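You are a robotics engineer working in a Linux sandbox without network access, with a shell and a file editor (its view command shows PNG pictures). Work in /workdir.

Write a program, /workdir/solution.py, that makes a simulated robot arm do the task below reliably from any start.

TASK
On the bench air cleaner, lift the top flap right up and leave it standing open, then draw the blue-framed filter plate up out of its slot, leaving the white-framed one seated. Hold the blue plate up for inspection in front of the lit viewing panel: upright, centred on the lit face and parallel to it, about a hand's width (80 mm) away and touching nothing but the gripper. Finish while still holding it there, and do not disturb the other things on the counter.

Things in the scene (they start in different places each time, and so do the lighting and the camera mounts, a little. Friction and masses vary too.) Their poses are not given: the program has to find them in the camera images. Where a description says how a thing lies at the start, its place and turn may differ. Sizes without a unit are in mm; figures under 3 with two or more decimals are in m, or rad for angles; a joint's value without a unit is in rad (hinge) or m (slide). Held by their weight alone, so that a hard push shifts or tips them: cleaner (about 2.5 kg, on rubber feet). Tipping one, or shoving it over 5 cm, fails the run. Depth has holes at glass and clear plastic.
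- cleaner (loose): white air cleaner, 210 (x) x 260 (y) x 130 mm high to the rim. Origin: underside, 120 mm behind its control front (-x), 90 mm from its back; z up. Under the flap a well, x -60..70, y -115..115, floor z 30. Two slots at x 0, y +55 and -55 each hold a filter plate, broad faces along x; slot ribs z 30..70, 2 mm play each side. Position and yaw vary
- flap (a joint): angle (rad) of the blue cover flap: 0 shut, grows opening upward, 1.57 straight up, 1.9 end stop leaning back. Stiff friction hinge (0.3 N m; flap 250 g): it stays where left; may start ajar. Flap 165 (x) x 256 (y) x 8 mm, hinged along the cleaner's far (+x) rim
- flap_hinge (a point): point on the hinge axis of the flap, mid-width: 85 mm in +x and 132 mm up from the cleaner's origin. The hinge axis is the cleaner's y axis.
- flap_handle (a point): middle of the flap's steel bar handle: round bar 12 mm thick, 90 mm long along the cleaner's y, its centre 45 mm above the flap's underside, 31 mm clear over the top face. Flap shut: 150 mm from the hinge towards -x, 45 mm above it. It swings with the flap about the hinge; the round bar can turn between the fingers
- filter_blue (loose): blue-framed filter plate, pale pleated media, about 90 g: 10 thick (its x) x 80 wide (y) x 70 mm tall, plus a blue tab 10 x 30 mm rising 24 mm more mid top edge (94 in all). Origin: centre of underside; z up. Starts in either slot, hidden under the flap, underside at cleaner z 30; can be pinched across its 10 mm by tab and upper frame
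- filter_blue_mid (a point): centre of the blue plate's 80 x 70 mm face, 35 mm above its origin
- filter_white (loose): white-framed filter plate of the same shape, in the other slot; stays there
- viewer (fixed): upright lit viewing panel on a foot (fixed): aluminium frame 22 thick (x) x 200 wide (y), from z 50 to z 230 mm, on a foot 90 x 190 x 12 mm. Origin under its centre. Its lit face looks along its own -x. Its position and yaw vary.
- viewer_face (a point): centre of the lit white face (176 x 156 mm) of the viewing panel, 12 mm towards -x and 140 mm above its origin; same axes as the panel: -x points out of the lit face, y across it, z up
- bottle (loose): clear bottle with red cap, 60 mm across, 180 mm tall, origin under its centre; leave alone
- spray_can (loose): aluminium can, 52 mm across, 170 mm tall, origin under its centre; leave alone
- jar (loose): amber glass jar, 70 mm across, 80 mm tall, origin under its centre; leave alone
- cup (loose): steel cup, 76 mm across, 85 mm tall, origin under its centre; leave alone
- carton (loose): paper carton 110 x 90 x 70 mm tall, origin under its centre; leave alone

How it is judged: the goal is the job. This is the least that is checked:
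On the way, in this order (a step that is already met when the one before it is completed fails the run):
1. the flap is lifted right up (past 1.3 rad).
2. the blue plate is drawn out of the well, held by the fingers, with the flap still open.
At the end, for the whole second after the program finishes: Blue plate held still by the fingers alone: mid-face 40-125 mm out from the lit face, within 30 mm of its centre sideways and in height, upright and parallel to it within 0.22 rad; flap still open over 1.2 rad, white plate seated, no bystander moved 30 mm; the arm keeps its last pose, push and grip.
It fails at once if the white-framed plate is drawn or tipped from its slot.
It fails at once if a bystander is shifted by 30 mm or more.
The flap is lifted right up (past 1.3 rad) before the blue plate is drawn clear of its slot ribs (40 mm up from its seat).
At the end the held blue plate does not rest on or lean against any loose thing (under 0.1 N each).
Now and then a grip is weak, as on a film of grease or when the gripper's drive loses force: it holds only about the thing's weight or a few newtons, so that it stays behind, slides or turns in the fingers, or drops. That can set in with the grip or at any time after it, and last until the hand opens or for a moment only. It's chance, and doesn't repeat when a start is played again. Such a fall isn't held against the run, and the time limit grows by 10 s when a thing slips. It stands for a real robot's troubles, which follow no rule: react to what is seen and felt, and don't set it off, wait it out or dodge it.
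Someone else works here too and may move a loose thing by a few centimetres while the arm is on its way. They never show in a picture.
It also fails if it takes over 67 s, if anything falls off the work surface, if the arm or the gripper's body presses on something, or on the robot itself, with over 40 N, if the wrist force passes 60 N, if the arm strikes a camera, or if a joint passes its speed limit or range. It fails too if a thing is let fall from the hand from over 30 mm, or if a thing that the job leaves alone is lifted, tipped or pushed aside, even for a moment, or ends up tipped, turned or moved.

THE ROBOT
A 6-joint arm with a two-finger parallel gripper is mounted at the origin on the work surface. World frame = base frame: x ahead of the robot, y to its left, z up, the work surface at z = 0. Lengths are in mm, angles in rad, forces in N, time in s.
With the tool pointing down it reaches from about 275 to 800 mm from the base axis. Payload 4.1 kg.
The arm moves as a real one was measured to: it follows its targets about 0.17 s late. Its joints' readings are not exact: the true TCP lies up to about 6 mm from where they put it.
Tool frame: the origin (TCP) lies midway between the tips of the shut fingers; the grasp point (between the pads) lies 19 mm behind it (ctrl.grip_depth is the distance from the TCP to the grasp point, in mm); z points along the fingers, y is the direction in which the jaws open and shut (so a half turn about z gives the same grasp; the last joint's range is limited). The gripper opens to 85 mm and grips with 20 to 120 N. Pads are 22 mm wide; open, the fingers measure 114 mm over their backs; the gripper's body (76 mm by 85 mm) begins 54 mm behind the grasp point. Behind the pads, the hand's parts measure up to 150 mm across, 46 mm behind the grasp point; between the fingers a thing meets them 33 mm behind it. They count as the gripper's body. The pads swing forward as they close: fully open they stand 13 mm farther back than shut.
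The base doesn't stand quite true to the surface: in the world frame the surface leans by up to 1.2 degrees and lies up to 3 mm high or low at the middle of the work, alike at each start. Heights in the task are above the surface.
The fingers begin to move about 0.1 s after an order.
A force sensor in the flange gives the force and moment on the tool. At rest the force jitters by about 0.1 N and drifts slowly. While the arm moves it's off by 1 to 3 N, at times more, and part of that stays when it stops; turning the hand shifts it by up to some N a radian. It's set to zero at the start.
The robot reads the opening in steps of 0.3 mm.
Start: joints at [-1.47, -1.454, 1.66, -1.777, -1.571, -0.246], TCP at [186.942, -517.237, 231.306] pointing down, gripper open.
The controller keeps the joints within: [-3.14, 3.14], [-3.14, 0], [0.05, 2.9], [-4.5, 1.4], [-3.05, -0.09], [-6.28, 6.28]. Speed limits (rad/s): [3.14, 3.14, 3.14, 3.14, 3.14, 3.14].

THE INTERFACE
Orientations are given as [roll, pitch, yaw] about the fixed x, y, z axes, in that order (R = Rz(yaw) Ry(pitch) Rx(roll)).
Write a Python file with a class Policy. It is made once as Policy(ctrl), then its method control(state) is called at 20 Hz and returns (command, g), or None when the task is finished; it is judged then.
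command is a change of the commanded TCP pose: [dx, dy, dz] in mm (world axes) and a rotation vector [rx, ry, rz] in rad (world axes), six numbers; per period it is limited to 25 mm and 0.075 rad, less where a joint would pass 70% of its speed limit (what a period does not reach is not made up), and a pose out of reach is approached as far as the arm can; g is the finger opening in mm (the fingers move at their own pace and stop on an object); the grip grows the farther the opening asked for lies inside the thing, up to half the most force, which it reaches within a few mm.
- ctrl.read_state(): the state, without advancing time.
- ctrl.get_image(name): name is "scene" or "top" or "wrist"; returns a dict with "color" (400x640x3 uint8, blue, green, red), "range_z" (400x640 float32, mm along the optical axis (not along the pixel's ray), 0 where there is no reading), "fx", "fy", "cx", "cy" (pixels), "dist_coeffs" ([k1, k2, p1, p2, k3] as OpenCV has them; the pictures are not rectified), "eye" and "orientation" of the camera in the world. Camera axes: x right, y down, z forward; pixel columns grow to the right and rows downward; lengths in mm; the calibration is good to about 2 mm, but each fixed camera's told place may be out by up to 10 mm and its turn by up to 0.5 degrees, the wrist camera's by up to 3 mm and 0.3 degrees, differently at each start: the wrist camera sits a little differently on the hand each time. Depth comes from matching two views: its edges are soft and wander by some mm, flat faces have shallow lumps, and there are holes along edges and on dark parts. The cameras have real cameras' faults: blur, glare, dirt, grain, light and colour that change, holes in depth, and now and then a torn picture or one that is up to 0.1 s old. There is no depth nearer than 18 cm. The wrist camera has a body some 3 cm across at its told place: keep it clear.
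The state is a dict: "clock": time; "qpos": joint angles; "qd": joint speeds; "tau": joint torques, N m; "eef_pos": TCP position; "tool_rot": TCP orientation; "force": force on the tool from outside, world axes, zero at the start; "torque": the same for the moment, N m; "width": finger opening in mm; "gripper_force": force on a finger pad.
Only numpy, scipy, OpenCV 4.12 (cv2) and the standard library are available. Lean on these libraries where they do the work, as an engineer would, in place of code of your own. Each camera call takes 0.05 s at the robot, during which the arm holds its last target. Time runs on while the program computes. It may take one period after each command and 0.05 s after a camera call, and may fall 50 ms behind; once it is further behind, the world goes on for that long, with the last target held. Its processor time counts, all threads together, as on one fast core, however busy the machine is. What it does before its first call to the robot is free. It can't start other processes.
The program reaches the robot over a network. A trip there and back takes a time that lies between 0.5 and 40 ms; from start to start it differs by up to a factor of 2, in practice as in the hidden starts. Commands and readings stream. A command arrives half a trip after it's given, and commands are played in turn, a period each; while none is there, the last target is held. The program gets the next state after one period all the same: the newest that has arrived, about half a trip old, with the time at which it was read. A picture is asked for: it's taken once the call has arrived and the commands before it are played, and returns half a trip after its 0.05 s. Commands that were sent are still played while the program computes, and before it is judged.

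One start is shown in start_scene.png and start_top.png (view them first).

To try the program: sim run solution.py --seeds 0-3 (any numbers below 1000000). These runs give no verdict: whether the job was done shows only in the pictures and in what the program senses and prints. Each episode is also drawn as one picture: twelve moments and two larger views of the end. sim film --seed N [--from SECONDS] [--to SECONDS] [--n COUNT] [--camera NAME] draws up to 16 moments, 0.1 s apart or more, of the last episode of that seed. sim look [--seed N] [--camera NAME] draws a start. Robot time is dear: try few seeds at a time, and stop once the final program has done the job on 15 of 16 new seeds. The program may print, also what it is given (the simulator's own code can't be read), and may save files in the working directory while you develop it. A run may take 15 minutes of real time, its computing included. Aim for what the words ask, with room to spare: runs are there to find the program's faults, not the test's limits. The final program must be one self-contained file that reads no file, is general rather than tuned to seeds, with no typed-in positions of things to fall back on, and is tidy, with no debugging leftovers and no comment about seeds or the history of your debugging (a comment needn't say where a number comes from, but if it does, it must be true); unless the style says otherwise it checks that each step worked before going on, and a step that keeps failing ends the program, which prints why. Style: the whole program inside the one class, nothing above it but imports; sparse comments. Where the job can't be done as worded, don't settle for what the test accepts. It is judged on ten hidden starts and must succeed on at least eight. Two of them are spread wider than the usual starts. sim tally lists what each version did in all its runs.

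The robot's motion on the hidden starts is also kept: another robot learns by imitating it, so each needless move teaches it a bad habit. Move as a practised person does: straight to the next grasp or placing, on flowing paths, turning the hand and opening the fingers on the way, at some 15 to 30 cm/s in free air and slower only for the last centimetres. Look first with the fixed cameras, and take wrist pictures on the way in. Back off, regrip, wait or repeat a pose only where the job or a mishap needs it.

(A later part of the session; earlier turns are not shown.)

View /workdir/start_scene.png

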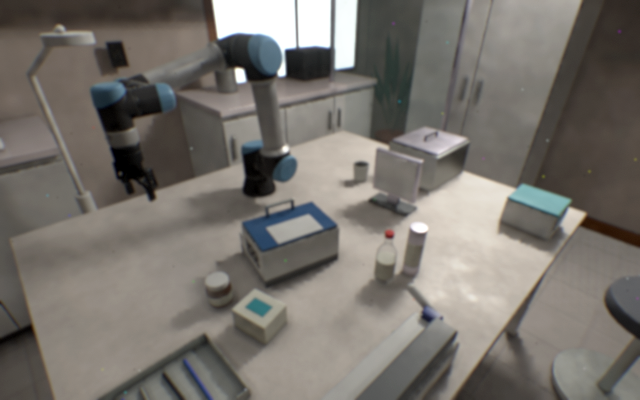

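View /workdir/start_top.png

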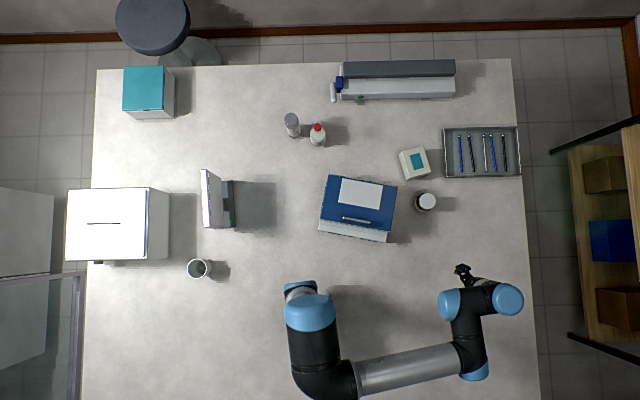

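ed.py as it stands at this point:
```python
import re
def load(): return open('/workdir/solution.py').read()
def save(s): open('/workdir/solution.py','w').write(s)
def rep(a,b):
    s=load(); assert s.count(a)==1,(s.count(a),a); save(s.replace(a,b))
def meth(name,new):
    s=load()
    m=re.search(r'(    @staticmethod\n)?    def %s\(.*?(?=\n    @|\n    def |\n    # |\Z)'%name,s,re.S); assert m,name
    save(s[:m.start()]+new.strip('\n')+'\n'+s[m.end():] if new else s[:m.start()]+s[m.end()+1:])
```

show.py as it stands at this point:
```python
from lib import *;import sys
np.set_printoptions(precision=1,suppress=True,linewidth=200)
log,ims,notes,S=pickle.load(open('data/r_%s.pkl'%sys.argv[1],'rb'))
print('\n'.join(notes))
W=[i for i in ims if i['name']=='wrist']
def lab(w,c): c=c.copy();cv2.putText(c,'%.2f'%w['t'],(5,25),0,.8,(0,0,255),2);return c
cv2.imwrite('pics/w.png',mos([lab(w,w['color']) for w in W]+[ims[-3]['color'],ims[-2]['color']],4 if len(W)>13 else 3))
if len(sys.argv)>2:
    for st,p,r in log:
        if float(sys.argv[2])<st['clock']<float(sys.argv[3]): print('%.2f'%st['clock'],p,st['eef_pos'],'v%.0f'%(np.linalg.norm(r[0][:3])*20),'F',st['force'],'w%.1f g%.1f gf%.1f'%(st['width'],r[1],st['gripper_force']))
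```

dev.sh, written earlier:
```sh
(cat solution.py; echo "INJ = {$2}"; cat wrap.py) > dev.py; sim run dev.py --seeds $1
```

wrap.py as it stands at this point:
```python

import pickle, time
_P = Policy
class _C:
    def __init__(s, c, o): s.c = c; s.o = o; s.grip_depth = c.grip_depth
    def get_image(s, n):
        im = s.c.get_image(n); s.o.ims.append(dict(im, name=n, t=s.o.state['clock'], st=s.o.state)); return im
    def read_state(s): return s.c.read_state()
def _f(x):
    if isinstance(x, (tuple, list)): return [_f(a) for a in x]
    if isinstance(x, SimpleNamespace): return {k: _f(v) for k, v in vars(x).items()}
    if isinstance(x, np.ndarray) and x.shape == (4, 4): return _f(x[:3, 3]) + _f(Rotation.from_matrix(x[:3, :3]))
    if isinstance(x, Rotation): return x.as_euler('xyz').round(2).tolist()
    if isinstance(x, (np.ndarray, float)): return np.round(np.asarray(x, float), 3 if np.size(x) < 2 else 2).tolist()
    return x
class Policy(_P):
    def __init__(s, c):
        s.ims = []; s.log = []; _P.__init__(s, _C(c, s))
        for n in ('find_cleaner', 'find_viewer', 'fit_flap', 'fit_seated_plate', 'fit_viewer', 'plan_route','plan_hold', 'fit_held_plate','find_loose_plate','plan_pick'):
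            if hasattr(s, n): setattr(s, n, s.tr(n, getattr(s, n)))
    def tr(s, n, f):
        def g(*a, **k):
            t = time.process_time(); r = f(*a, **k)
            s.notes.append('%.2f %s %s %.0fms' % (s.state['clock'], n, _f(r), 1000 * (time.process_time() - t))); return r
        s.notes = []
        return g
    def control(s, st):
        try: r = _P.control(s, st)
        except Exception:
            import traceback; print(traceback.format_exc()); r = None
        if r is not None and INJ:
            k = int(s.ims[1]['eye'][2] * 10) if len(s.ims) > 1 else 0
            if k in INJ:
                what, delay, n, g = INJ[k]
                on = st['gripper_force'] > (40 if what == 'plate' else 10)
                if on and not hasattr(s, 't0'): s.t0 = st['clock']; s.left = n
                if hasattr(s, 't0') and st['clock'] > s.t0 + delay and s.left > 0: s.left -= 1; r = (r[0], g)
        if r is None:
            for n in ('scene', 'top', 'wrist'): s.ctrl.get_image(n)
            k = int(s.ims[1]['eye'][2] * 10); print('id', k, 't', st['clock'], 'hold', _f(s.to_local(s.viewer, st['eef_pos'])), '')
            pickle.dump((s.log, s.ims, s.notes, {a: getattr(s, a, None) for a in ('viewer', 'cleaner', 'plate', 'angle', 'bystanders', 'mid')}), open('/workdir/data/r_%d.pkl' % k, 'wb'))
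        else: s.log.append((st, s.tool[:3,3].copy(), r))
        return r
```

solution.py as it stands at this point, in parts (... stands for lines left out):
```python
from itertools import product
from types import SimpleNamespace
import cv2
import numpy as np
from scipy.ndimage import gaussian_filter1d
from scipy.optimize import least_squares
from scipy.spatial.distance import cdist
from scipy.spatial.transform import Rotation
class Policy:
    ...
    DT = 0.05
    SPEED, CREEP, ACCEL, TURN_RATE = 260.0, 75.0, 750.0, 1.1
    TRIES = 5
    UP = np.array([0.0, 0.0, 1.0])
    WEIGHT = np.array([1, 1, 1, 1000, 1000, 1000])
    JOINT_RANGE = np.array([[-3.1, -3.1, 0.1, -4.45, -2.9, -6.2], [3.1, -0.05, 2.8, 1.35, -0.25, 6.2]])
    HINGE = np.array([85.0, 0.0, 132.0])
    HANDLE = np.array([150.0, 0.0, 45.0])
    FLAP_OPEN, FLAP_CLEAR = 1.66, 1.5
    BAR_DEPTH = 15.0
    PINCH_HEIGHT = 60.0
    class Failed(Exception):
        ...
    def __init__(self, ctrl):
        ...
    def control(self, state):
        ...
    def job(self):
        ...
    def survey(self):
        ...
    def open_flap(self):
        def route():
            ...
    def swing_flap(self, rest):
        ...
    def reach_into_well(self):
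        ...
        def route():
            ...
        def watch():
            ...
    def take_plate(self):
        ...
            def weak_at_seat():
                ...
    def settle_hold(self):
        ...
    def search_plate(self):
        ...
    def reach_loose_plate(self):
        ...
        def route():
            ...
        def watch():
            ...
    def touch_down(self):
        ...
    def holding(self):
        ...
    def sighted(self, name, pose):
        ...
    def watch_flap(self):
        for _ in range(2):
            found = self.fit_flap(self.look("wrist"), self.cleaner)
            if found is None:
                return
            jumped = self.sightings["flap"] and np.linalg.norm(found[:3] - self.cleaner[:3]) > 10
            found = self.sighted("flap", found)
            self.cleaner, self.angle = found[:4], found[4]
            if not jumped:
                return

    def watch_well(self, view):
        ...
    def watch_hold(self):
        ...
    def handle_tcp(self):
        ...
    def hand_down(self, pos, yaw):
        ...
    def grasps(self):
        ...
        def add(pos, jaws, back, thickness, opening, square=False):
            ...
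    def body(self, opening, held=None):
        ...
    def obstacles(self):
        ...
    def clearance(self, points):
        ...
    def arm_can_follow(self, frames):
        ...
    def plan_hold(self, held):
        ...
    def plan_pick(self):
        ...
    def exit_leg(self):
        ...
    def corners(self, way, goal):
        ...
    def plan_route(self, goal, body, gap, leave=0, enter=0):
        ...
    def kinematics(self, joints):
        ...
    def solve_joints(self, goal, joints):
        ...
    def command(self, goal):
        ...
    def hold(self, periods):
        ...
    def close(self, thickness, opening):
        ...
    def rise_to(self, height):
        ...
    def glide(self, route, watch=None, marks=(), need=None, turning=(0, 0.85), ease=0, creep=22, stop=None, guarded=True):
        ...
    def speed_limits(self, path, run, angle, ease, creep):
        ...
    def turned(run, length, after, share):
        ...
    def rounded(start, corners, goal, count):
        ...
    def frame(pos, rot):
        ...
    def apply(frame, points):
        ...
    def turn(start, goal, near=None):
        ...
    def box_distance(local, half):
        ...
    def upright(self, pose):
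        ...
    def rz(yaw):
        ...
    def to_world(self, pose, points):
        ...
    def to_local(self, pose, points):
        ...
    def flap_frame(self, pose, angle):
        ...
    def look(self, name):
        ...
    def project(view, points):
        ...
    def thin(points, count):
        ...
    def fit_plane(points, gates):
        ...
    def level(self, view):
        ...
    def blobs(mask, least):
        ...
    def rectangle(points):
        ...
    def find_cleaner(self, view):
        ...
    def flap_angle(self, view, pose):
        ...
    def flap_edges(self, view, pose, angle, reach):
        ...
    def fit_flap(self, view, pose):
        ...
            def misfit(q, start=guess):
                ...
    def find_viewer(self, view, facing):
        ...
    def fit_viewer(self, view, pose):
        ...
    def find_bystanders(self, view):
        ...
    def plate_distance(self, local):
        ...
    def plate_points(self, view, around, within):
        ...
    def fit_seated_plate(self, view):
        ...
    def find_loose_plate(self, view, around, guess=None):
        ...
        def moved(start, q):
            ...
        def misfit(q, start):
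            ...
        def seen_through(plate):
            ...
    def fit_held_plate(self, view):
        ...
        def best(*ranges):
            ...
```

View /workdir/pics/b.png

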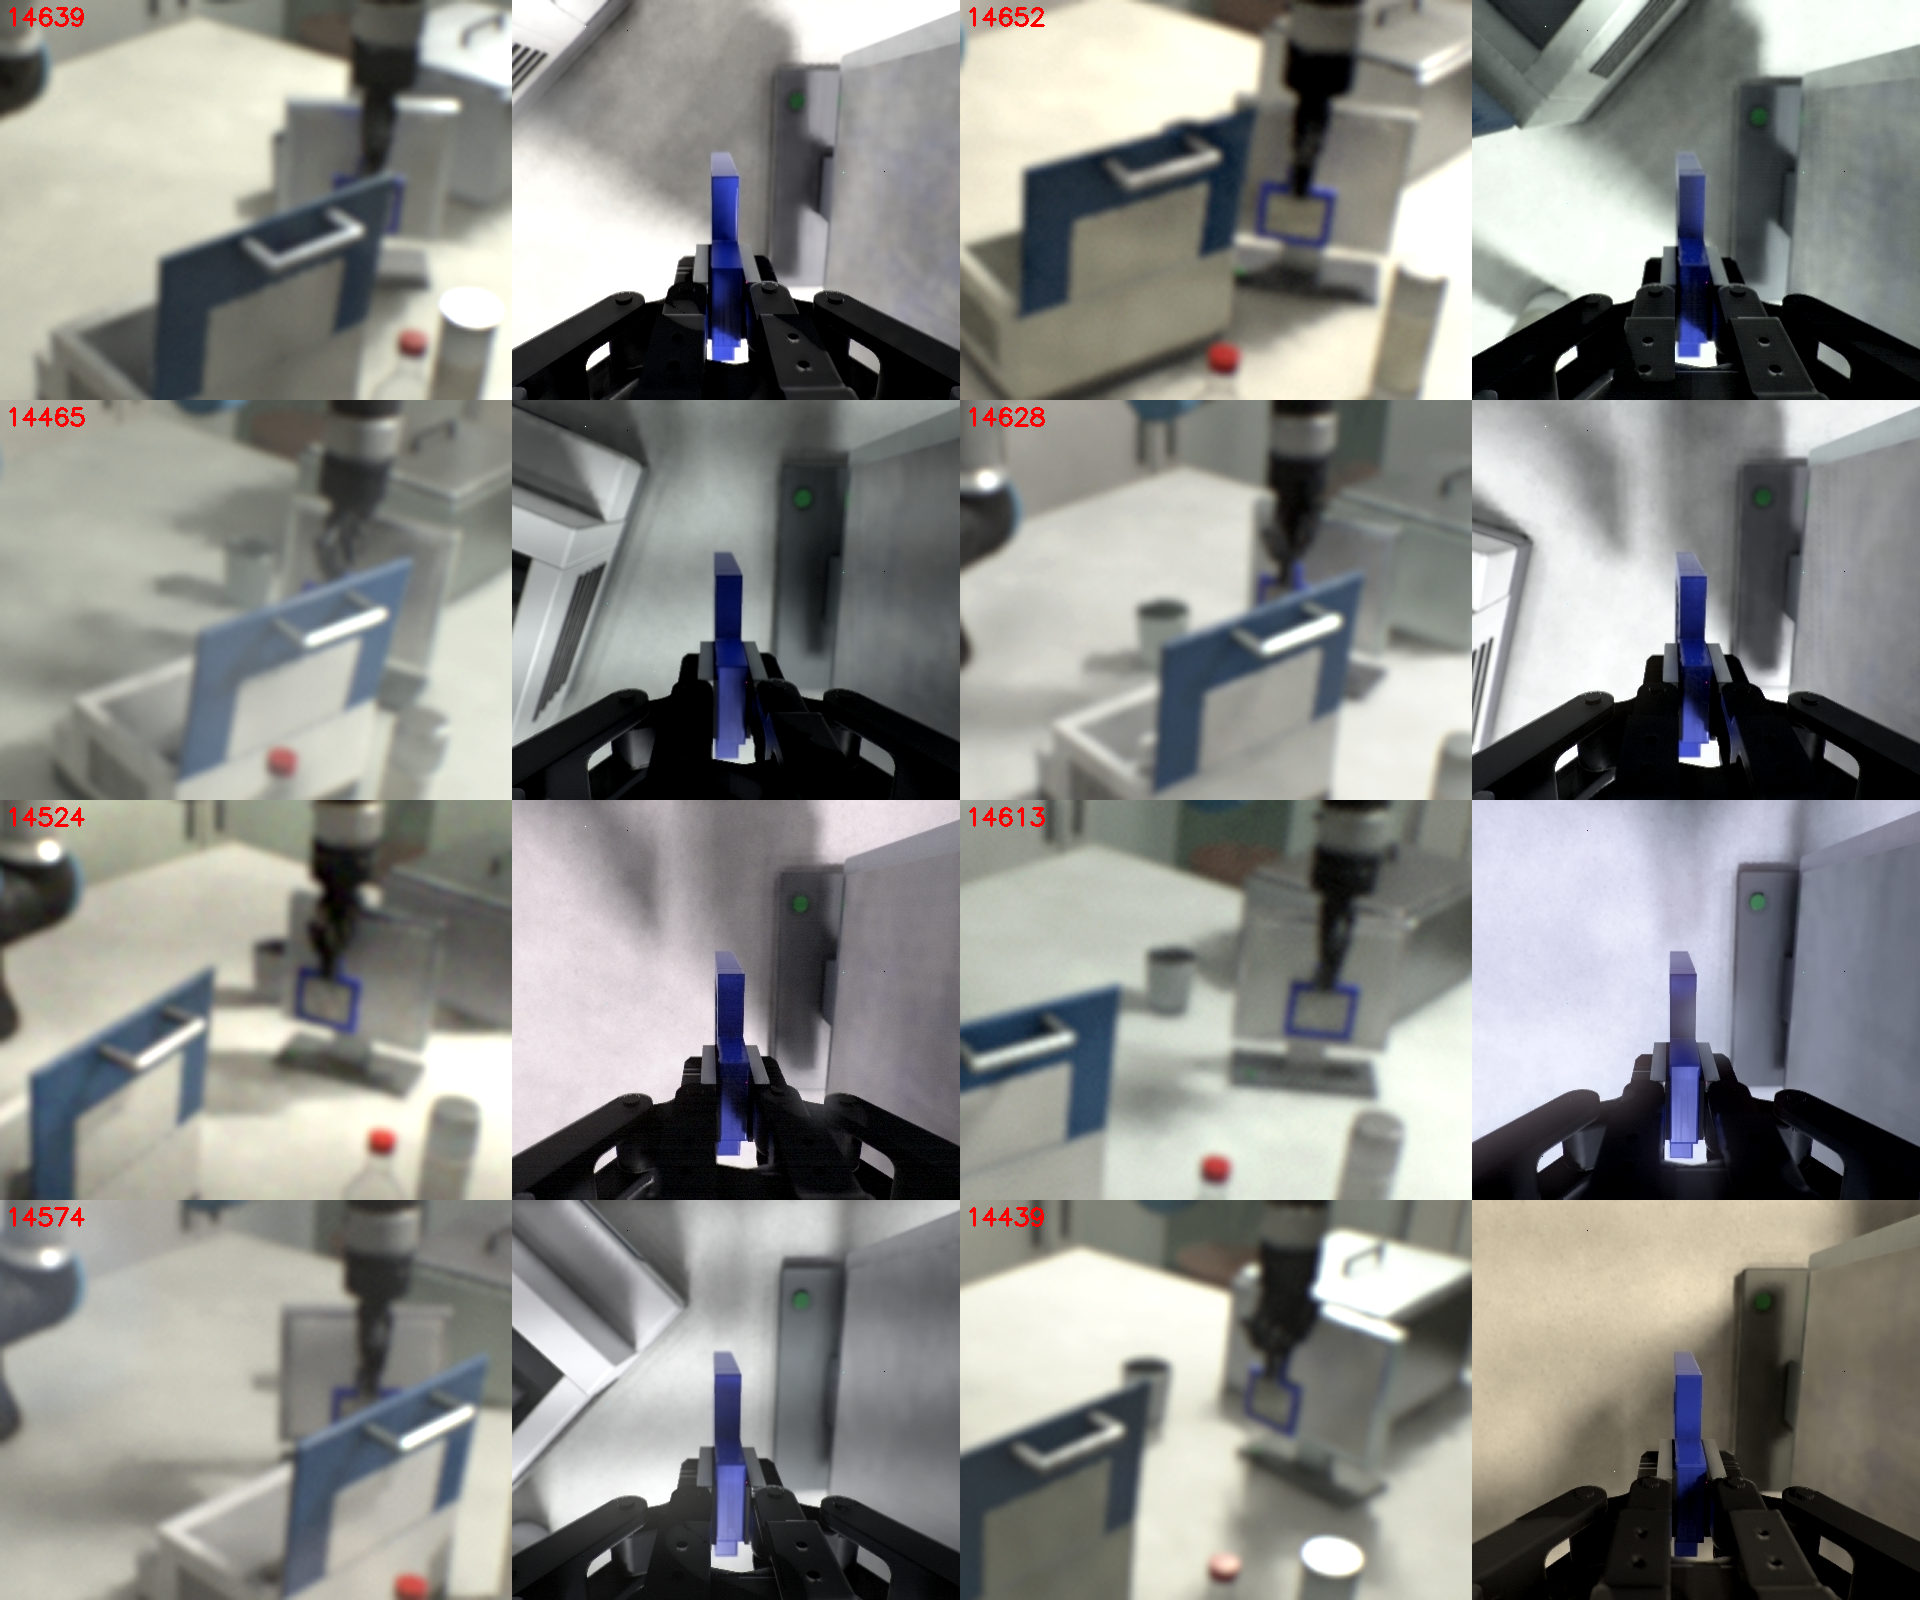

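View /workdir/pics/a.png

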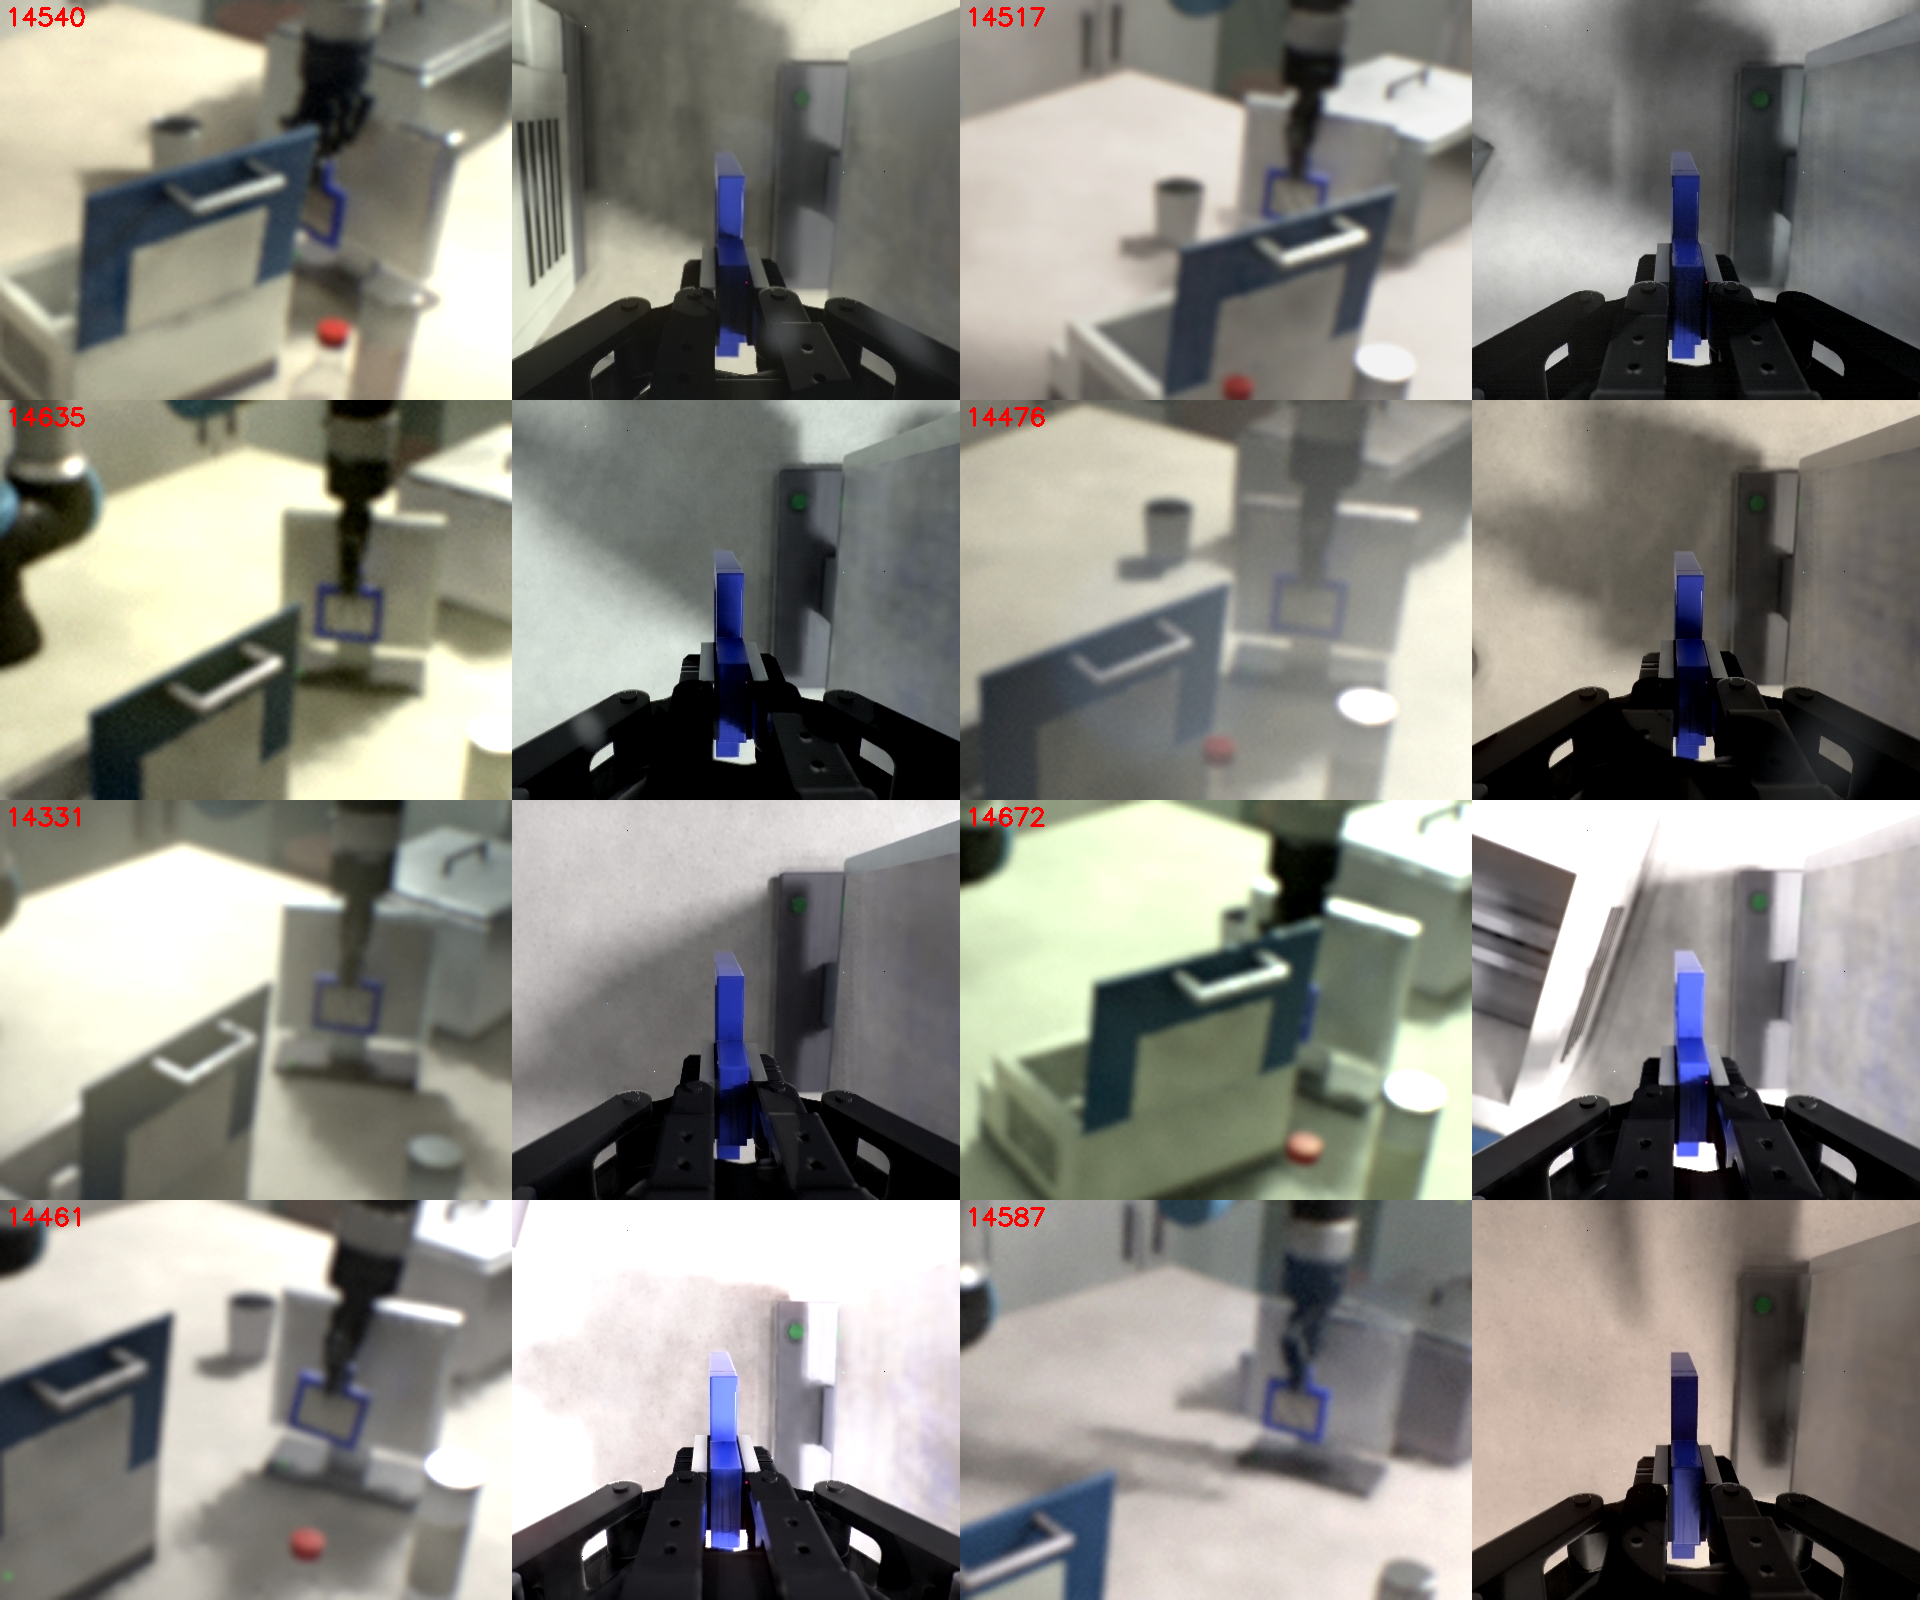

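```bash
cd /workdir; cp -n data/r_* old/; cp data/r_14628.pkl old/r_14628b.pkl; python3 - <<'E'
from ed import *
rep('jumped = self.sightings["flap"] and np','jumped = len(self.sightings["flap"]) > 0 and np')
s=open('wrap.py').read()
s=s.replace("s.left -= 1; r = (r[0], g)","s.left -= 1; r = (r[0], g[len(g) - 1 - s.left] if isinstance(g, list) else g)")
open('wrap.py','w').write(s)
E
sh dev.sh 24,21,12,14 "14461:('plate',1.4,1,10.3),14476:('plate',1.4,3,10.0),14465:('plate',0.32,8,12),14524:('flap',0.6,8,17)" | grep -v drawn
```

```text
seed 24: ran (12.79 s, 0.18 s of it while the program computed)
  peaks (forces smoothed over 0.04 s; joint_speed as a share of its limit): {'wrist_N': 21.33, 'joint_speed': 0.51}
  printed:
    The blue plate is held before the viewer
    id 14461 t 11.25 hold [-80.19, 0.32, 25.08] 
seed 21: ran (20.72 s, 0.23 s of it while the program computed)
  peaks (forces smoothed over 0.04 s; joint_speed as a share of its limit): {'wrist_N': 18.85, 'joint_speed': 0.51}
  printed:
    The blue plate is not in hand: looking for it
    The plate met something: planning the way again
    The blue plate is held before the viewer
    id 14476 t 19.1583 hold [-83.06, 1.25, 43.53] 
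seed 12: ran (16.47 s, 0.24 s of it while the program computed)
  peaks (forces smoothed over 0.04 s; joint_speed as a share of its limit): {'wrist_N': 16.48, 'joint_speed': 0.48}
  printed:
    The blue plate is not in hand: looking for it
    The blue plate is held before the viewer
    id 14465 t 14.8917 hold [-80.45, 0.14, 25.01] 
seed 14: ran (12.62 s, 0.17 s of it while the program computed)
  peaks (forces smoothed over 0.04 s; joint_speed as a share of its limit): {'wrist_N': 23.14, 'joint_speed': 0.53}
  printed:
    The blue plate is held before the viewer
    id 14524 t 11.075 hold [-80.32, 0.15, 25.07] 
4 run
```

```bash
cd /workdir; python3 show.py 14524 3.2 5.2 | grep gf; python3 show.py 14461 9 10 | grep -E 'gf|held'; python3 show.py 14465 | tail -16;  python3 show.py 14476 13.5 17.2 | grep -v '^[0-7]\.'
```

View /workdir/pics/film_25_21.png

```text
3.21 [ 403.9 -221.8  179.4] [ 401.2 -222.2  170.1] v80 F [ 4.3  0.  -5.6] w10.9 g10.5 gf22.5
3.26 [ 405.7 -221.5  184. ] [ 401.4 -222.1  170.9] v100 F [ 4.5  0.3 -6.4] w10.9 g10.5 gf22.5
3.31 [ 408.  -221.1  189.6] [ 401.9 -222.   172.4] v120 F [ 5.  -0.1 -6.3] w10.9 g10.5 gf22.5
3.36 [ 410.9 -220.5  195.9] [ 402.7 -221.9  174.8] v141 F [ 4.6 -0.6 -7. ] w10.9 g10.5 gf22.5
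3.41 [ 414.6 -219.9  203.1] [ 403.8 -221.7  178. ] v161 F [ 4.5  0.4 -8. ] w10.9 g10.5 gf22.4
3.46 [ 419.  -219.1  210.4] [ 405.3 -221.4  182. ] v171 F [ 2.4 -0.5 -7.4] w10.9 g10.5 gf22.4
3.51 [ 423.8 -218.2  217.4] [ 407.3 -221.1  186.9] v171 F [ 1.1 -0.4 -7.4] w10.9 g10.5 gf22.3
3.56 [ 429.  -217.2  224.2] [ 409.8 -220.6  192.6] v171 F [-1.8  1.  -5.5] w10.9 g10.5 gf22.3
3.61 [ 434.5 -216.2  230.6] [ 413.  -220.1  199. ] v171 F [-5.   1.7 -4.1] w10.9 g10.5 gf22.4
3.66 [ 440.4 -215.1  236.8] [ 416.7 -219.4  205.6] v171 F [-10.2   2.4  -2.5] w10.9 g17.0 gf22.5
3.71 [ 446.4 -214.   242.7] [ 420.9 -218.7  212.4] v172 F [-12.6   2.1   0.1] w10.9 g17.0 gf22.7
3.76 [ 452.7 -212.7  248.5] [ 425.6 -217.9  219.2] v172 F [-14.9   2.5   4.4] w10.9 g17.0 gf22.9
3.81 [ 459.5 -211.5  253.6] [ 430.9 -217.   225.9] v171 F [-1.6  3.1 -2.1] w13.4 g17.0 gf1.5
3.86 [ 466.5 -210.2  258.3] [ 436.9 -215.9  232.3] v171 F [-3.2  0.8 -2.1] w16.8 g17.0 gf1.7
3.91 [ 473.8 -208.9  262.7] [ 442.7 -214.9  238.4] v171 F [-7.7  1.2  1.4] w17.2 g17.0 gf3.5
3.96 [ 481.2 -207.5  266.8] [ 448.7 -213.8  244.3] v172 F [-10.2   1.3   5.9] w17.2 g17.0 gf5.1
4.01 [ 488.7 -206.1  270.7] [ 455.1 -212.7  249.9] v172 F [-13.8   1.7  10.4] w17.2 g17.0 gf6.5
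4.06 [ 496.4 -204.6  274.3] [ 461.8 -211.6  255.1] v172 F [-15.8   2.4  13.7] w17.2 g10.5 gf7.7
4.11 [ 504.1 -203.1  277.7] [ 468.8 -210.3  260.1] v172 F [-17.8   3.   18.2] w17.2 g10.5 gf8.0
4.16 [ 512.2 -201.6  280.3] [ 476.1 -209.1  264.7] v172 F [-11.6  -0.2  11.4] w17.2 g10.5 gf4.9
4.21 [ 520.4 -200.1  282.2] [ 483.7 -207.7  268.7] v172 F [-8.7 -2.   7.4] w14.7 g10.5 gf3.5
4.26 [ 528.7 -198.6  283.6] [ 491.4 -206.2  272.3] v171 F [-8.  -0.8  4.1] w10.9 g10.5 gf20.7
4.31 [ 537.1 -197.   284.4] [ 499.  -204.8  275.4] v171 F [-6.5 -2.9  4.1] w10.9 g10.5 gf22.0
4.36 [ 545.5 -195.5  284.8] [ 506.9 -203.4  278.3] v171 F [-5.7 -1.9  5. ] w10.9 g10.5 gf22.0
4.41 [ 554.  -193.9  284.8] [ 515.  -201.9  280.6] v171 F [-6.2 -1.5  5.8] w10.9 g10.5 gf22.1
4.46 [ 562.4 -192.4  284.4] [ 523.3 -200.4  282.6] v172 F [-5.7 -1.9  8.3] w10.9 g10.5 gf22.0
4.51 [ 570.8 -190.8  283.4] [ 531.6 -198.8  283.8] v171 F [-5.3 -1.9  5.2] w10.9 g10.5 gf21.8
4.56 [ 579.1 -189.3  281.9] [ 539.9 -197.3  284.5] v171 F [-4.4 -2.2  3.2] w10.9 g10.5 gf21.8
4.61 [ 586.4 -188.   279.9] [ 548.3 -195.7  284.8] v155 F [-5.4 -3.5  1.6] w10.9 g10.5 gf21.7
4.66 [ 592.7 -186.8  277.9] [ 556.7 -194.2  284.6] v132 F [-3.5 -1.5  6.4] w10.9 g10.5 gf22.0
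4.71 [ 597.7 -185.9  276.1] [ 565.1 -192.6  283.9] v109 F [-2.1 -1.9  6.2] w10.9 g10.5 gf22.1
4.76 [ 601.6 -185.2  274.5] [ 573.1 -191.1  282.7] v85 F [-1.7 -2.4  2.3] w10.9 g10.5 gf21.7
4.81 [ 604.3 -184.7  273.2] [ 580.4 -189.8  281.1] v60 F [-2.7 -2.1  1.1] w10.9 g10.5 gf21.9
4.86 [ 604.9 -184.6  272.8] [ 587.  -188.6  279.3] v15 F [-2.4 -2.6  3.4] w10.9 g10.5 gf22.1
4.91 [ 604.9 -184.6  272.8] [ 592.5 -187.5  277.6] v1 F [-3.4 -3.7  1.5] w10.9 g10.5 gf22.2
4.96 [ 604.9 -184.6  272.8] [ 597.  -186.7  276. ] v0 F [-3.5 -4.2  1.5] w10.9 g10.5 gf22.2
5.01 [ 604.9 -184.6  272.8] [ 600.1 -186.1  274.8] v0 F [-1.8 -4.9  3.6] w10.9 g23.0 gf22.4
5.06 [ 604.9 -184.6  272.8] [ 602.1 -185.7  274.2] v0 F [-1.4 -4.5  4.1] w10.9 g23.0 gf22.4
5.11 [ 604.9 -184.6  274.7] [ 603.3 -185.5  273.7] v37 F [-1.  -4.3  3. ] w10.9 g23.0 gf22.4
9.85 fit_held_plate [-0.0, -0.0, 60.0, 3.14, 0.0, -1.57] 34ms
10.13 fit_held_plate [-0.0, -0.0, 60.0, 3.14, 0.0, -1.57] 24ms
11.12 fit_held_plate [-0.0, -0.0, 60.0, 3.14, 0.0, -1.57] 24ms
9.05 [ 458.5 -102.1  241.3] [ 454.  -161.9  240.9] v260 F [-1.   1.3 -1.4] w9.4 g0.0 gf58.3
9.10 [461.3 -89.4 241.3] [ 454.5 -149.   241.1] v260 F [-0.1  1.6 -0.6] w9.4 g10.3 gf58.3
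9.15 [464.7 -76.9 241.3] [ 455.3 -136.1  241.2] v260 F [-0.5  2.3 -1.6] w9.4 g0.0 gf58.3
9.20 [468.7 -64.5 241.3] [ 456.7 -123.3  241.3] v260 F [ 1.   1.5 -1.3] w9.4 g0.0 gf58.3
9.25 [473.3 -52.4 241.3] [ 458.6 -110.5  241.4] v260 F [ 0.9  1.2 -2. ] w10.0 g0.0 gf0.5
9.30 [478.5 -40.5 241.3] [461.1 -97.9 241.3] v260 F [ 0.1  2.  -1.4] w9.4 g0.0 gf60.4
9.35 [484.2 -28.8 241.3] [464.1 -85.3 241.3] v260 F [-0.1  1.7  0.4] w9.4 g0.0 gf60.2
9.40 [490.5 -17.4 241.3] [467.7 -73.  241.3] v260 F [ 0.2  1.5 -0.1] w9.4 g0.0 gf60.3
9.45 [497.2  -6.3 241.3] [471.9 -60.8 241.3] v260 F [ 0.1  1.4 -0.3] w9.4 g0.0 gf60.4
9.50 [504.5   4.5 241.3] [476.7 -48.9 241.4] v260 F [0.2 0.9 0.2] w9.4 g0.0 gf60.4
9.55 [511.8  15.2 241.3] [482.  -37.1 241.4] v260 F [ 1.1  2.2 -0.1] w9.4 g0.0 gf60.4
9.60 [519.2  25.9 241.3] [487.9 -25.7 241.4] v260 F [ 0.6  2.4 -0.9] w9.4 g0.0 gf60.5
9.65 [526.6  36.6 241.3] [494.2 -14.5 241.5] v260 F [ 0.8  0.9 -0.1] w9.4 g0.0 gf60.5
9.70 [534.   47.3 241.3] [500.9  -3.4 241.5] v260 F [-0.2  1.   0. ] w9.4 g0.0 gf60.5
9.75 [541.4  58.  241.3] [507.9   7.4 241.5] v260 F [0. 1. 0.] w9.4 g0.0 gf60.5
9.80 [553.2  75.1 241. ] [515.1  18.2 241.5] v416 F [ 1.7  0.9 -0.8] w9.4 g0.0 gf60.5
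9.85 [564.9  92.2 238.9] [522.3  29.  241.5] v416 F [ 1.2  2.1 -1.2] w9.4 g0.0 gf60.5
9.98 [572.1 102.7 236.3] [542.4  58.3 241.4] v260 F [ 4.4  5.3 -0.5] w9.4 g0.0 gf60.5
10.16 plan_hold [[583.18, 238.17, 181.84, 3.14, 0.97, -1.34], 36.021] 4ms
10.16 plan_hold [[583.18, 238.17, 181.84, 3.14, -0.97, 1.8], 36.021] 4ms
10.16 plan_route {'start': [593.68, -16.9, 238.88], 'via': None, 'cut': 100, 'leave': 0, 'enter': 40, 'turning': [0, 0.85], 'height': 245.945} 20ms
10.16 plan_pick [{'frame': [0.0, 0.0, 60.0, 3.14, 0.0, -1.57], 'thickness': 10, 'opening': 32, 'square': True}, {'start': [593.68, -16.9, 238.88], 'via': None, 'cut': 100, 'leave': 0, 'enter': 40, 'turning': [0, 0.85], 'height': 245.945}] 144ms
10.85 fit_seated_plate [594.62, -41.14, 36.47, -0.2] 20ms
11.88 plan_hold [[582.57, 240.81, 163.36, 3.14, 0.0, -2.91], 25.91] 2ms
11.88 plan_route {'start': [594.93, -41.01, 96.48], 'via': None, 'cut': 100, 'leave': 109.462, 'enter': 0, 'turning': [109.462, 0.85], 'height': 245.945} 20ms
13.48 fit_viewer [565.04, 313.17, 138.36, 1.8] 4ms
13.48 fit_held_plate [-0.0, -0.0, 60.0, 3.14, 0.0, -1.57] 20ms
13.48 plan_hold [[582.96, 235.21, 163.36, -3.14, 0.0, -2.92], 25.91] 4ms
13.88 fit_viewer [564.29, 314.0, 138.36, 1.8] 12ms
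13.88 fit_held_plate [-0.0, -0.0, 60.0, 3.14, 0.0, -1.57] 24ms
13.88 plan_hold [[582.78, 235.67, 163.36, 3.14, 0.0, -2.91], 25.91] 4ms
14.76 fit_viewer [564.43, 314.57, 138.36, 1.8] 4ms
14.76 fit_held_plate [-0.0, -0.0, 60.0, 3.14, 0.0, -1.57] 20ms
14.76 plan_hold [[582.74, 236.12, 163.36, -3.14, 0.0, -2.91], 25.91] 4ms
8.16 plan_hold [[643.58, 205.91, 178.66, 3.14, 0.0, -2.69], 25.91] 3ms
8.16 plan_route {'start': [581.1, -95.09, 94.67], 'via': None, 'cut': 100, 'leave': 108.153, 'enter': 0, 'turning': [108.153, 0.85], 'height': 242.822} 16ms
9.76 fit_viewer [603.12, 275.37, 153.66, 2.01] 4ms
9.76 fit_held_plate [0.0, 0.0, 68.0, 3.14, 0.0, -1.57] 24ms
9.76 plan_hold [[636.86, 202.84, 186.66, -3.14, 0.0, -2.71], 30.161] 0ms
10.69 fit_seated_plate None 2ms
10.69 find_loose_plate [560.59, 59.26, 9.2, -0.36, -1.56, -0.46] 187ms
10.69 plan_hold [[638.87, 198.52, 196.64, 3.14, -0.72, 2.01], 60.0] 0ms
10.69 plan_hold [[638.87, 198.52, 196.64, 3.14, 0.72, -1.14], 51.501] 0ms
10.69 plan_hold [[638.01, 200.38, 197.13, 3.14, -0.97, 2.01], 54.249] 0ms
10.69 plan_hold [[638.01, 200.38, 197.13, 3.14, 0.97, -1.14], 31.909] 2ms
10.69 plan_hold [[636.98, 202.59, 197.48, 3.14, -1.22, 2.01], 22.806] 4ms
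10.69 plan_hold [[636.98, 202.59, 197.48, 3.14, 1.22, -1.14], 22.806] 4ms
10.69 plan_route {'start': [624.82, 122.79, 274.82], 'via': None, 'cut': 100, 'leave': 0, 'enter': 0, 'turning': [0, 0.85], 'height': 274.822} 12ms
10.69 plan_pick [{'frame': [2.71, 0.0, 78.48, 3.14, -0.97, 3.14], 'thickness': 30, 'opening': 46, 'square': False}, {'start': [624.82, 122.79, 274.82], 'via': None, 'cut': 100, 'leave': 0, 'enter': 0, 'turning': [0, 0.85], 'height': 274.822}] 48ms
12.38 fit_seated_plate None 0ms
12.38 find_loose_plate [562.5, 60.99, 9.01, -0.23, -1.56, -0.6] 20ms
14.81 plan_hold [[638.01, 200.38, 197.13, 3.14, -0.97, 2.01], 54.249] 3ms
14.81 plan_route {'start': [509.24, 118.59, 9.42], 'via': None, 'cut': 100, 'leave': 40, 'enter': 0, 'turning': [40, 0.45], 'height': 242.822} 28ms
15.81 plan_hold [[638.01, 200.38, 197.13, 3.14, -0.97, 2.01], 54.249] 4ms
15.81 plan_route {'start': [509.45, 118.7, 39.93], 'via': None, 'cut': 100, 'leave': 40, 'enter': 0, 'turning': [40, 0.45], 'height': 242.822} 20ms
17.76 fit_viewer [601.95, 277.91, 153.66, 2.03] 4ms
17.76 plan_hold [[638.14, 201.99, 197.13, 3.14, -0.97, 2.02], 55.853] 4ms
18.14 fit_viewer [604.84, 279.52, 153.66, 2.03] 4ms
18.14 plan_hold [[639.45, 203.6, 197.13, 3.14, -0.97, 2.03], 57.311] 4ms
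19.02 fit_viewer [605.34, 279.79, 153.66, 2.03] 8ms
19.02 plan_hold [[640.37, 204.44, 197.13, -3.14, -0.97, 2.03], 57.474] 4ms
13.51 [509.2 118.6  16.6] [509.2 118.6  18.2] v8 F [-0.6 -2.6  0.7] w45.9 g46.0 gf0.0
13.56 [509.2 118.6  16.2] [509.2 118.6  18. ] v8 F [-0.2 -2.9  1.5] w45.9 g46.0 gf0.0
13.61 [509.2 118.6  15.8] [509.2 118.6  17.6] v8 F [ 0.2 -3.1  1.2] w45.9 g46.0 gf0.0
13.66 [509.2 118.6  15.4] [509.2 118.6  17.3] v8 F [ 0.4 -2.7  1. ] w45.9 g46.0 gf0.0
13.71 [509.2 118.6  15. ] [509.2 118.6  16.9] v8 F [ 0.2 -3.1  0.8] w45.9 g46.0 gf0.0
13.76 [509.2 118.6  14.6] [509.2 118.6  16.5] v8 F [ 0.2 -2.9  0.4] w45.9 g46.0 gf0.0
13.81 [509.2 118.6  14.2] [509.2 118.6  16.1] v8 F [-0.4 -2.9  0.9] w45.9 g46.0 gf0.0
13.86 [509.2 118.6  13.8] [509.2 118.6  15.7] v8 F [-0.4 -3.3  1. ] w45.9 g46.0 gf0.0
13.91 [509.2 118.6  13.4] [509.2 118.6  15.3] v8 F [-0.3 -3.5  1.1] w45.9 g46.0 gf0.0
13.96 [509.2 118.6  13. ] [509.2 118.6  14.9] v8 F [-0.3 -3.3  1.1] w45.9 g46.0 gf0.0
14.01 [509.2 118.6  12.6] [509.2 118.6  14.5] v8 F [-0.2 -3.5  1.3] w45.9 g46.0 gf0.0
14.06 [509.2 118.6  12.2] [509.2 118.6  14.1] v8 F [-0.  -3.3  1.2] w45.9 g46.0 gf0.0
14.11 [509.2 118.6  11.8] [509.2 118.6  13.7] v8 F [ 0.2 -3.4  1.3] w45.9 g46.0 gf0.0
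14.16 [509.2 118.6  11.4] [509.2 118.6  13.3] v8 F [ 0.7 -3.3  1.8] w45.9 g46.0 gf0.0
14.21 [509.2 118.6  11. ] [509.2 118.6  12.9] v8 F [ 0.5 -3.1  1.8] w45.9 g46.0 gf0.0
14.26 [509.2 118.6  10.6] [509.2 118.6  12.5] v8 F [-0.3 -2.5  1.6] w45.9 g46.0 gf0.0
14.31 [509.2 118.6  10.2] [509.2 118.6  12.1] v8 F [-0.8 -3.1  1.2] w45.9 g46.0 gf0.0
14.36 [509.2 118.6   9.8] [509.2 118.6  11.7] v8 F [-0.4 -3.   0.9] w45.9 g46.0 gf0.0
14.41 [509.2 118.6   9.4] [509.2 118.6  11.3] v8 F [-0.5 -2.9  1.1] w45.9 g46.0 gf0.0
14.46 [509.2 118.6   9.4] [509.2 118.6  10.9] v0 F [-0.1 -2.7  0.8] w45.9 g0.0 gf0.0
14.51 [509.2 118.6   9.4] [509.2 118.6  10.5] v0 F [-0.  -2.1  1.1] w45.9 g0.0 gf0.0
14.56 [509.2 118.6   9.4] [509.2 118.6  10.1] v0 F [-0.6 -2.6  1.4] w45.9 g0.0 gf0.0
14.61 [509.2 118.6   9.4] [509.2 118.6   9.8] v0 F [-0.  -2.1  1.4] w44.6 g0.0 gf0.5
14.66 [509.2 118.6   9.4] [509.7 118.8  10.2] v0 F [-0.2  1.6 11.5] w37.8 g0.0 gf5.4
14.71 [509.2 118.6   9.4] [510.1 118.8  10.6] v0 F [-2.1  0.5 16.8] w30.3 g0.0 gf8.1
14.76 [509.2 118.6   9.4] [510.2 118.8  10.9] v0 F [-5.1  1.1 18.1] w28.1 g0.0 gf58.8
14.81 [509.2 118.6  11.3] [510.2 118.8  10.9] v37 F [-4.6  1.1 18.3] w28.1 g0.0 gf58.8
14.86 [509.2 118.6  15. ] [510.2 118.8  10.9] v75 F [-4.9  1.2 18.3] w28.1 g0.0 gf58.8
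14.91 [509.2 118.6  20.7] [510.2 118.8  10.9] v112 F [-3.7  0.9 16.3] w28.1 g0.0 gf58.5
14.96 [509.2 118.6  27. ] [510.  118.8  11.2] v127 F [ 1.2 -1.9  6.2] w28.1 g0.0 gf58.9
15.01 [509.5 118.7  14.9] [509.5 118.7  11.9] v242 F [-0.5 -3.  -2. ] w28.1 g0.0 gf59.1
15.06 [509.5 118.7  16.8] [509.1 118.6  14.2] v37 F [-0.7 -3.5 -1.5] w28.1 g0.0 gf59.1
15.11 [509.5 118.7  20.6] [509.2 118.6  17.8] v75 F [-0.5 -2.2  1.8] w28.1 g0.0 gf59.2
15.16 [509.5 118.7  26.2] [509.6 118.7  18.9] v112 F [-0.5 -2.9  0.2] w28.1 g0.0 gf59.2
15.21 [509.5 118.7  31.5] [509.4 118.7  18.2] v107 F [-0.7 -2.9 -1.6] w28.1 g0.0 gf59.1
15.26 [509.5 118.7  35.7] [509.2 118.7  18.5] v84 F [ 0.1 -2.7 -1.9] w28.1 g0.0 gf59.1
15.31 [509.5 118.7  38.8] [509.2 118.7  20.5] v61 F [-0.2 -2.4 -1.5] w28.1 g0.0 gf59.1
15.36 [509.5 118.7  39.9] [509.3 118.7  23.9] v23 F [-0.6 -2.4 -1.5] w28.1 g0.0 gf59.2
15.41 [509.5 118.7  39.9] [509.4 118.7  27.9] v0 F [-0.3 -3.7 -0.7] w28.1 g0.0 gf59.2
15.46 [509.5 118.7  39.9] [509.4 118.7  31.8] v0 F [-0.  -2.8 -0.4] w28.1 g0.0 gf59.2
15.51 [509.5 118.7  39.9] [509.5 118.7  34.9] v0 F [-0.8 -2.3  0.3] w28.1 g0.0 gf59.2
15.56 [509.5 118.7  39.9] [509.5 118.8  37.1] v0 F [-0.5 -2.8 -0. ] w28.1 g0.0 gf59.2
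15.61 [509.5 118.7  39.9] [509.5 118.7  38.3] v0 F [-0.7 -3.1  0.2] w28.1 g0.0 gf59.2
15.66 [509.5 118.7  39.9] [509.5 118.7  39. ] v0 F [-0.7 -2.8 -0.1] w28.1 g0.0 gf59.2
15.71 [509.5 118.7  39.9] [509.4 118.7  39.4] v0 F [-0.1 -3.2 -0.1] w28.1 g0.0 gf59.2
15.76 [509.5 118.7  39.9] [509.4 118.7  39.6] v0 F [-0.3 -3.1 -0.1] w28.1 g0.0 gf59.2
15.81 [509.5 118.7  41.8] [509.4 118.7  39.7] v37 F [-0.5 -3.3 -0.1] w28.1 g0.0 gf59.2
15.86 [509.5 118.7  45.6] [509.4 118.7  39.7] v75 F [-0.5 -3.3 -0.1] w28.1 g0.0 gf59.2
15.91 [509.5 118.7  51.2] [509.4 118.7  39.8] v112 F [-0.4 -2.9 -0.1] w28.1 g0.0 gf59.2
15.96 [509.5 118.7  57.6] [509.3 118.7  40.3] v127 F [-0.5 -2.4 -0.8] w28.1 g0.0 gf59.1
16.01 [509.5 118.7  63.9] [509.3 118.7  41.8] v127 F [-0.1 -2.5 -1.5] w28.1 g0.0 gf59.1
16.06 [509.5 118.7  70.3] [509.2 118.7  44.6] v127 F [-0.8 -3.2 -1. ] w28.1 g0.0 gf59.1
16.11 [509.5 118.7  76.7] [509.3 118.7  48.7] v127 F [ 0.2 -3.7 -0.7] w28.1 g0.0 gf59.2
16.16 [509.5 118.7  84.9] [509.3 118.7  53.8] v165 F [-1.2 -2.4 -0.5] w28.1 g0.0 gf59.2
16.21 [509.6 118.8  94. ] [509.4 118.7  59.4] v181 F [-0.5 -2.2 -1.1] w28.1 g0.0 gf59.2
16.26 [509.7 118.9 100.8] [509.5 118.7  65.4] v136 F [-0.9 -2.6 -2.1] w28.1 g0.0 gf59.2
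16.31 [509.8 118.9 106.3] [509.5 118.8  71.9] v109 F [-0.2 -2.5 -2.8] w28.1 g0.0 gf59.1
16.36 [510.  119.1 111. ] [509.5 118.9  78.9] v95 F [-0.3 -1.7 -2.1] w28.1 g0.0 gf59.1
16.41 [510.2 119.2 115.4] [509.8 119.1  86.1] v86 F [-0.7 -2.  -0.7] w28.1 g0.0 gf59.1
16.46 [510.4 119.3 119.4] [510.2 119.2  92.9] v80 F [-1.2 -2.2 -1. ] w28.1 g0.0 gf59.1
16.51 [510.6 119.4 123.1] [510.6 119.1  99. ] v75 F [-1.8 -2.7 -1. ] w28.1 g0.0 gf59.1
16.56 [510.8 119.5 126.7] [510.9 119.1 104.5] v72 F [-1.7 -2.8 -0.7] w28.1 g0.0 gf59.1
16.61 [511.  119.7 130.2] [511.  119.1 109.3] v70 F [-1.6 -2.2 -1.1] w28.1 g0.0 gf59.1
16.66 [511.2 119.8 133.6] [511.1 119.1 113.7] v68 F [-1.6 -2.  -0.7] w28.1 g0.0 gf59.1
16.71 [511.5 120.  136.9] [511.2 119.2 117.8] v66 F [-1.3 -2.9 -0.7] w28.1 g0.0 gf59.1
16.76 [511.7 120.1 140.1] [511.2 119.3 121.7] v65 F [-1.9 -2.8 -1. ] w28.1 g0.0 gf59.1
16.81 [512.  120.3 143.3] [511.3 119.4 125.4] v64 F [-1.9 -2.3 -1.2] w28.1 g0.0 gf59.2
16.86 [512.3 120.5 146.4] [511.4 119.5 128.9] v64 F [-2.2 -1.9 -1.1] w28.1 g0.0 gf59.2
16.91 [512.6 120.7 149.6] [511.5 119.7 132.3] v64 F [-1.9 -1.9 -1.4] w28.1 g0.0 gf59.2
16.96 [512.9 120.9 152.8] [511.6 119.9 135.6] v64 F [-1.4 -1.8 -2.1] w28.1 g0.0 gf59.2
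17.01 [513.3 121.2 155.9] [511.7 120.1 138.9] v64 F [-1.4 -1.4 -0.5] w28.1 g0.0 gf59.2
17.06 [513.7 121.4 159.1] [511.9 120.3 142.2] v65 F [-1.5 -1.4 -0.3] w28.1 g0.0 gf59.2
17.11 [514.2 121.7 162.4] [512.1 120.5 145.4] v66 F [-1.8 -1.5 -0.5] w28.1 g0.0 gf59.2
17.16 [514.6 122.  165.7] [512.3 120.8 148.6] v67 F [-1.  -1.1 -0.6] w28.1 g0.0 gf59.2
```

```text
The path /workdir/pics/film_25_21.png does not exist. Please provide a valid path.
```

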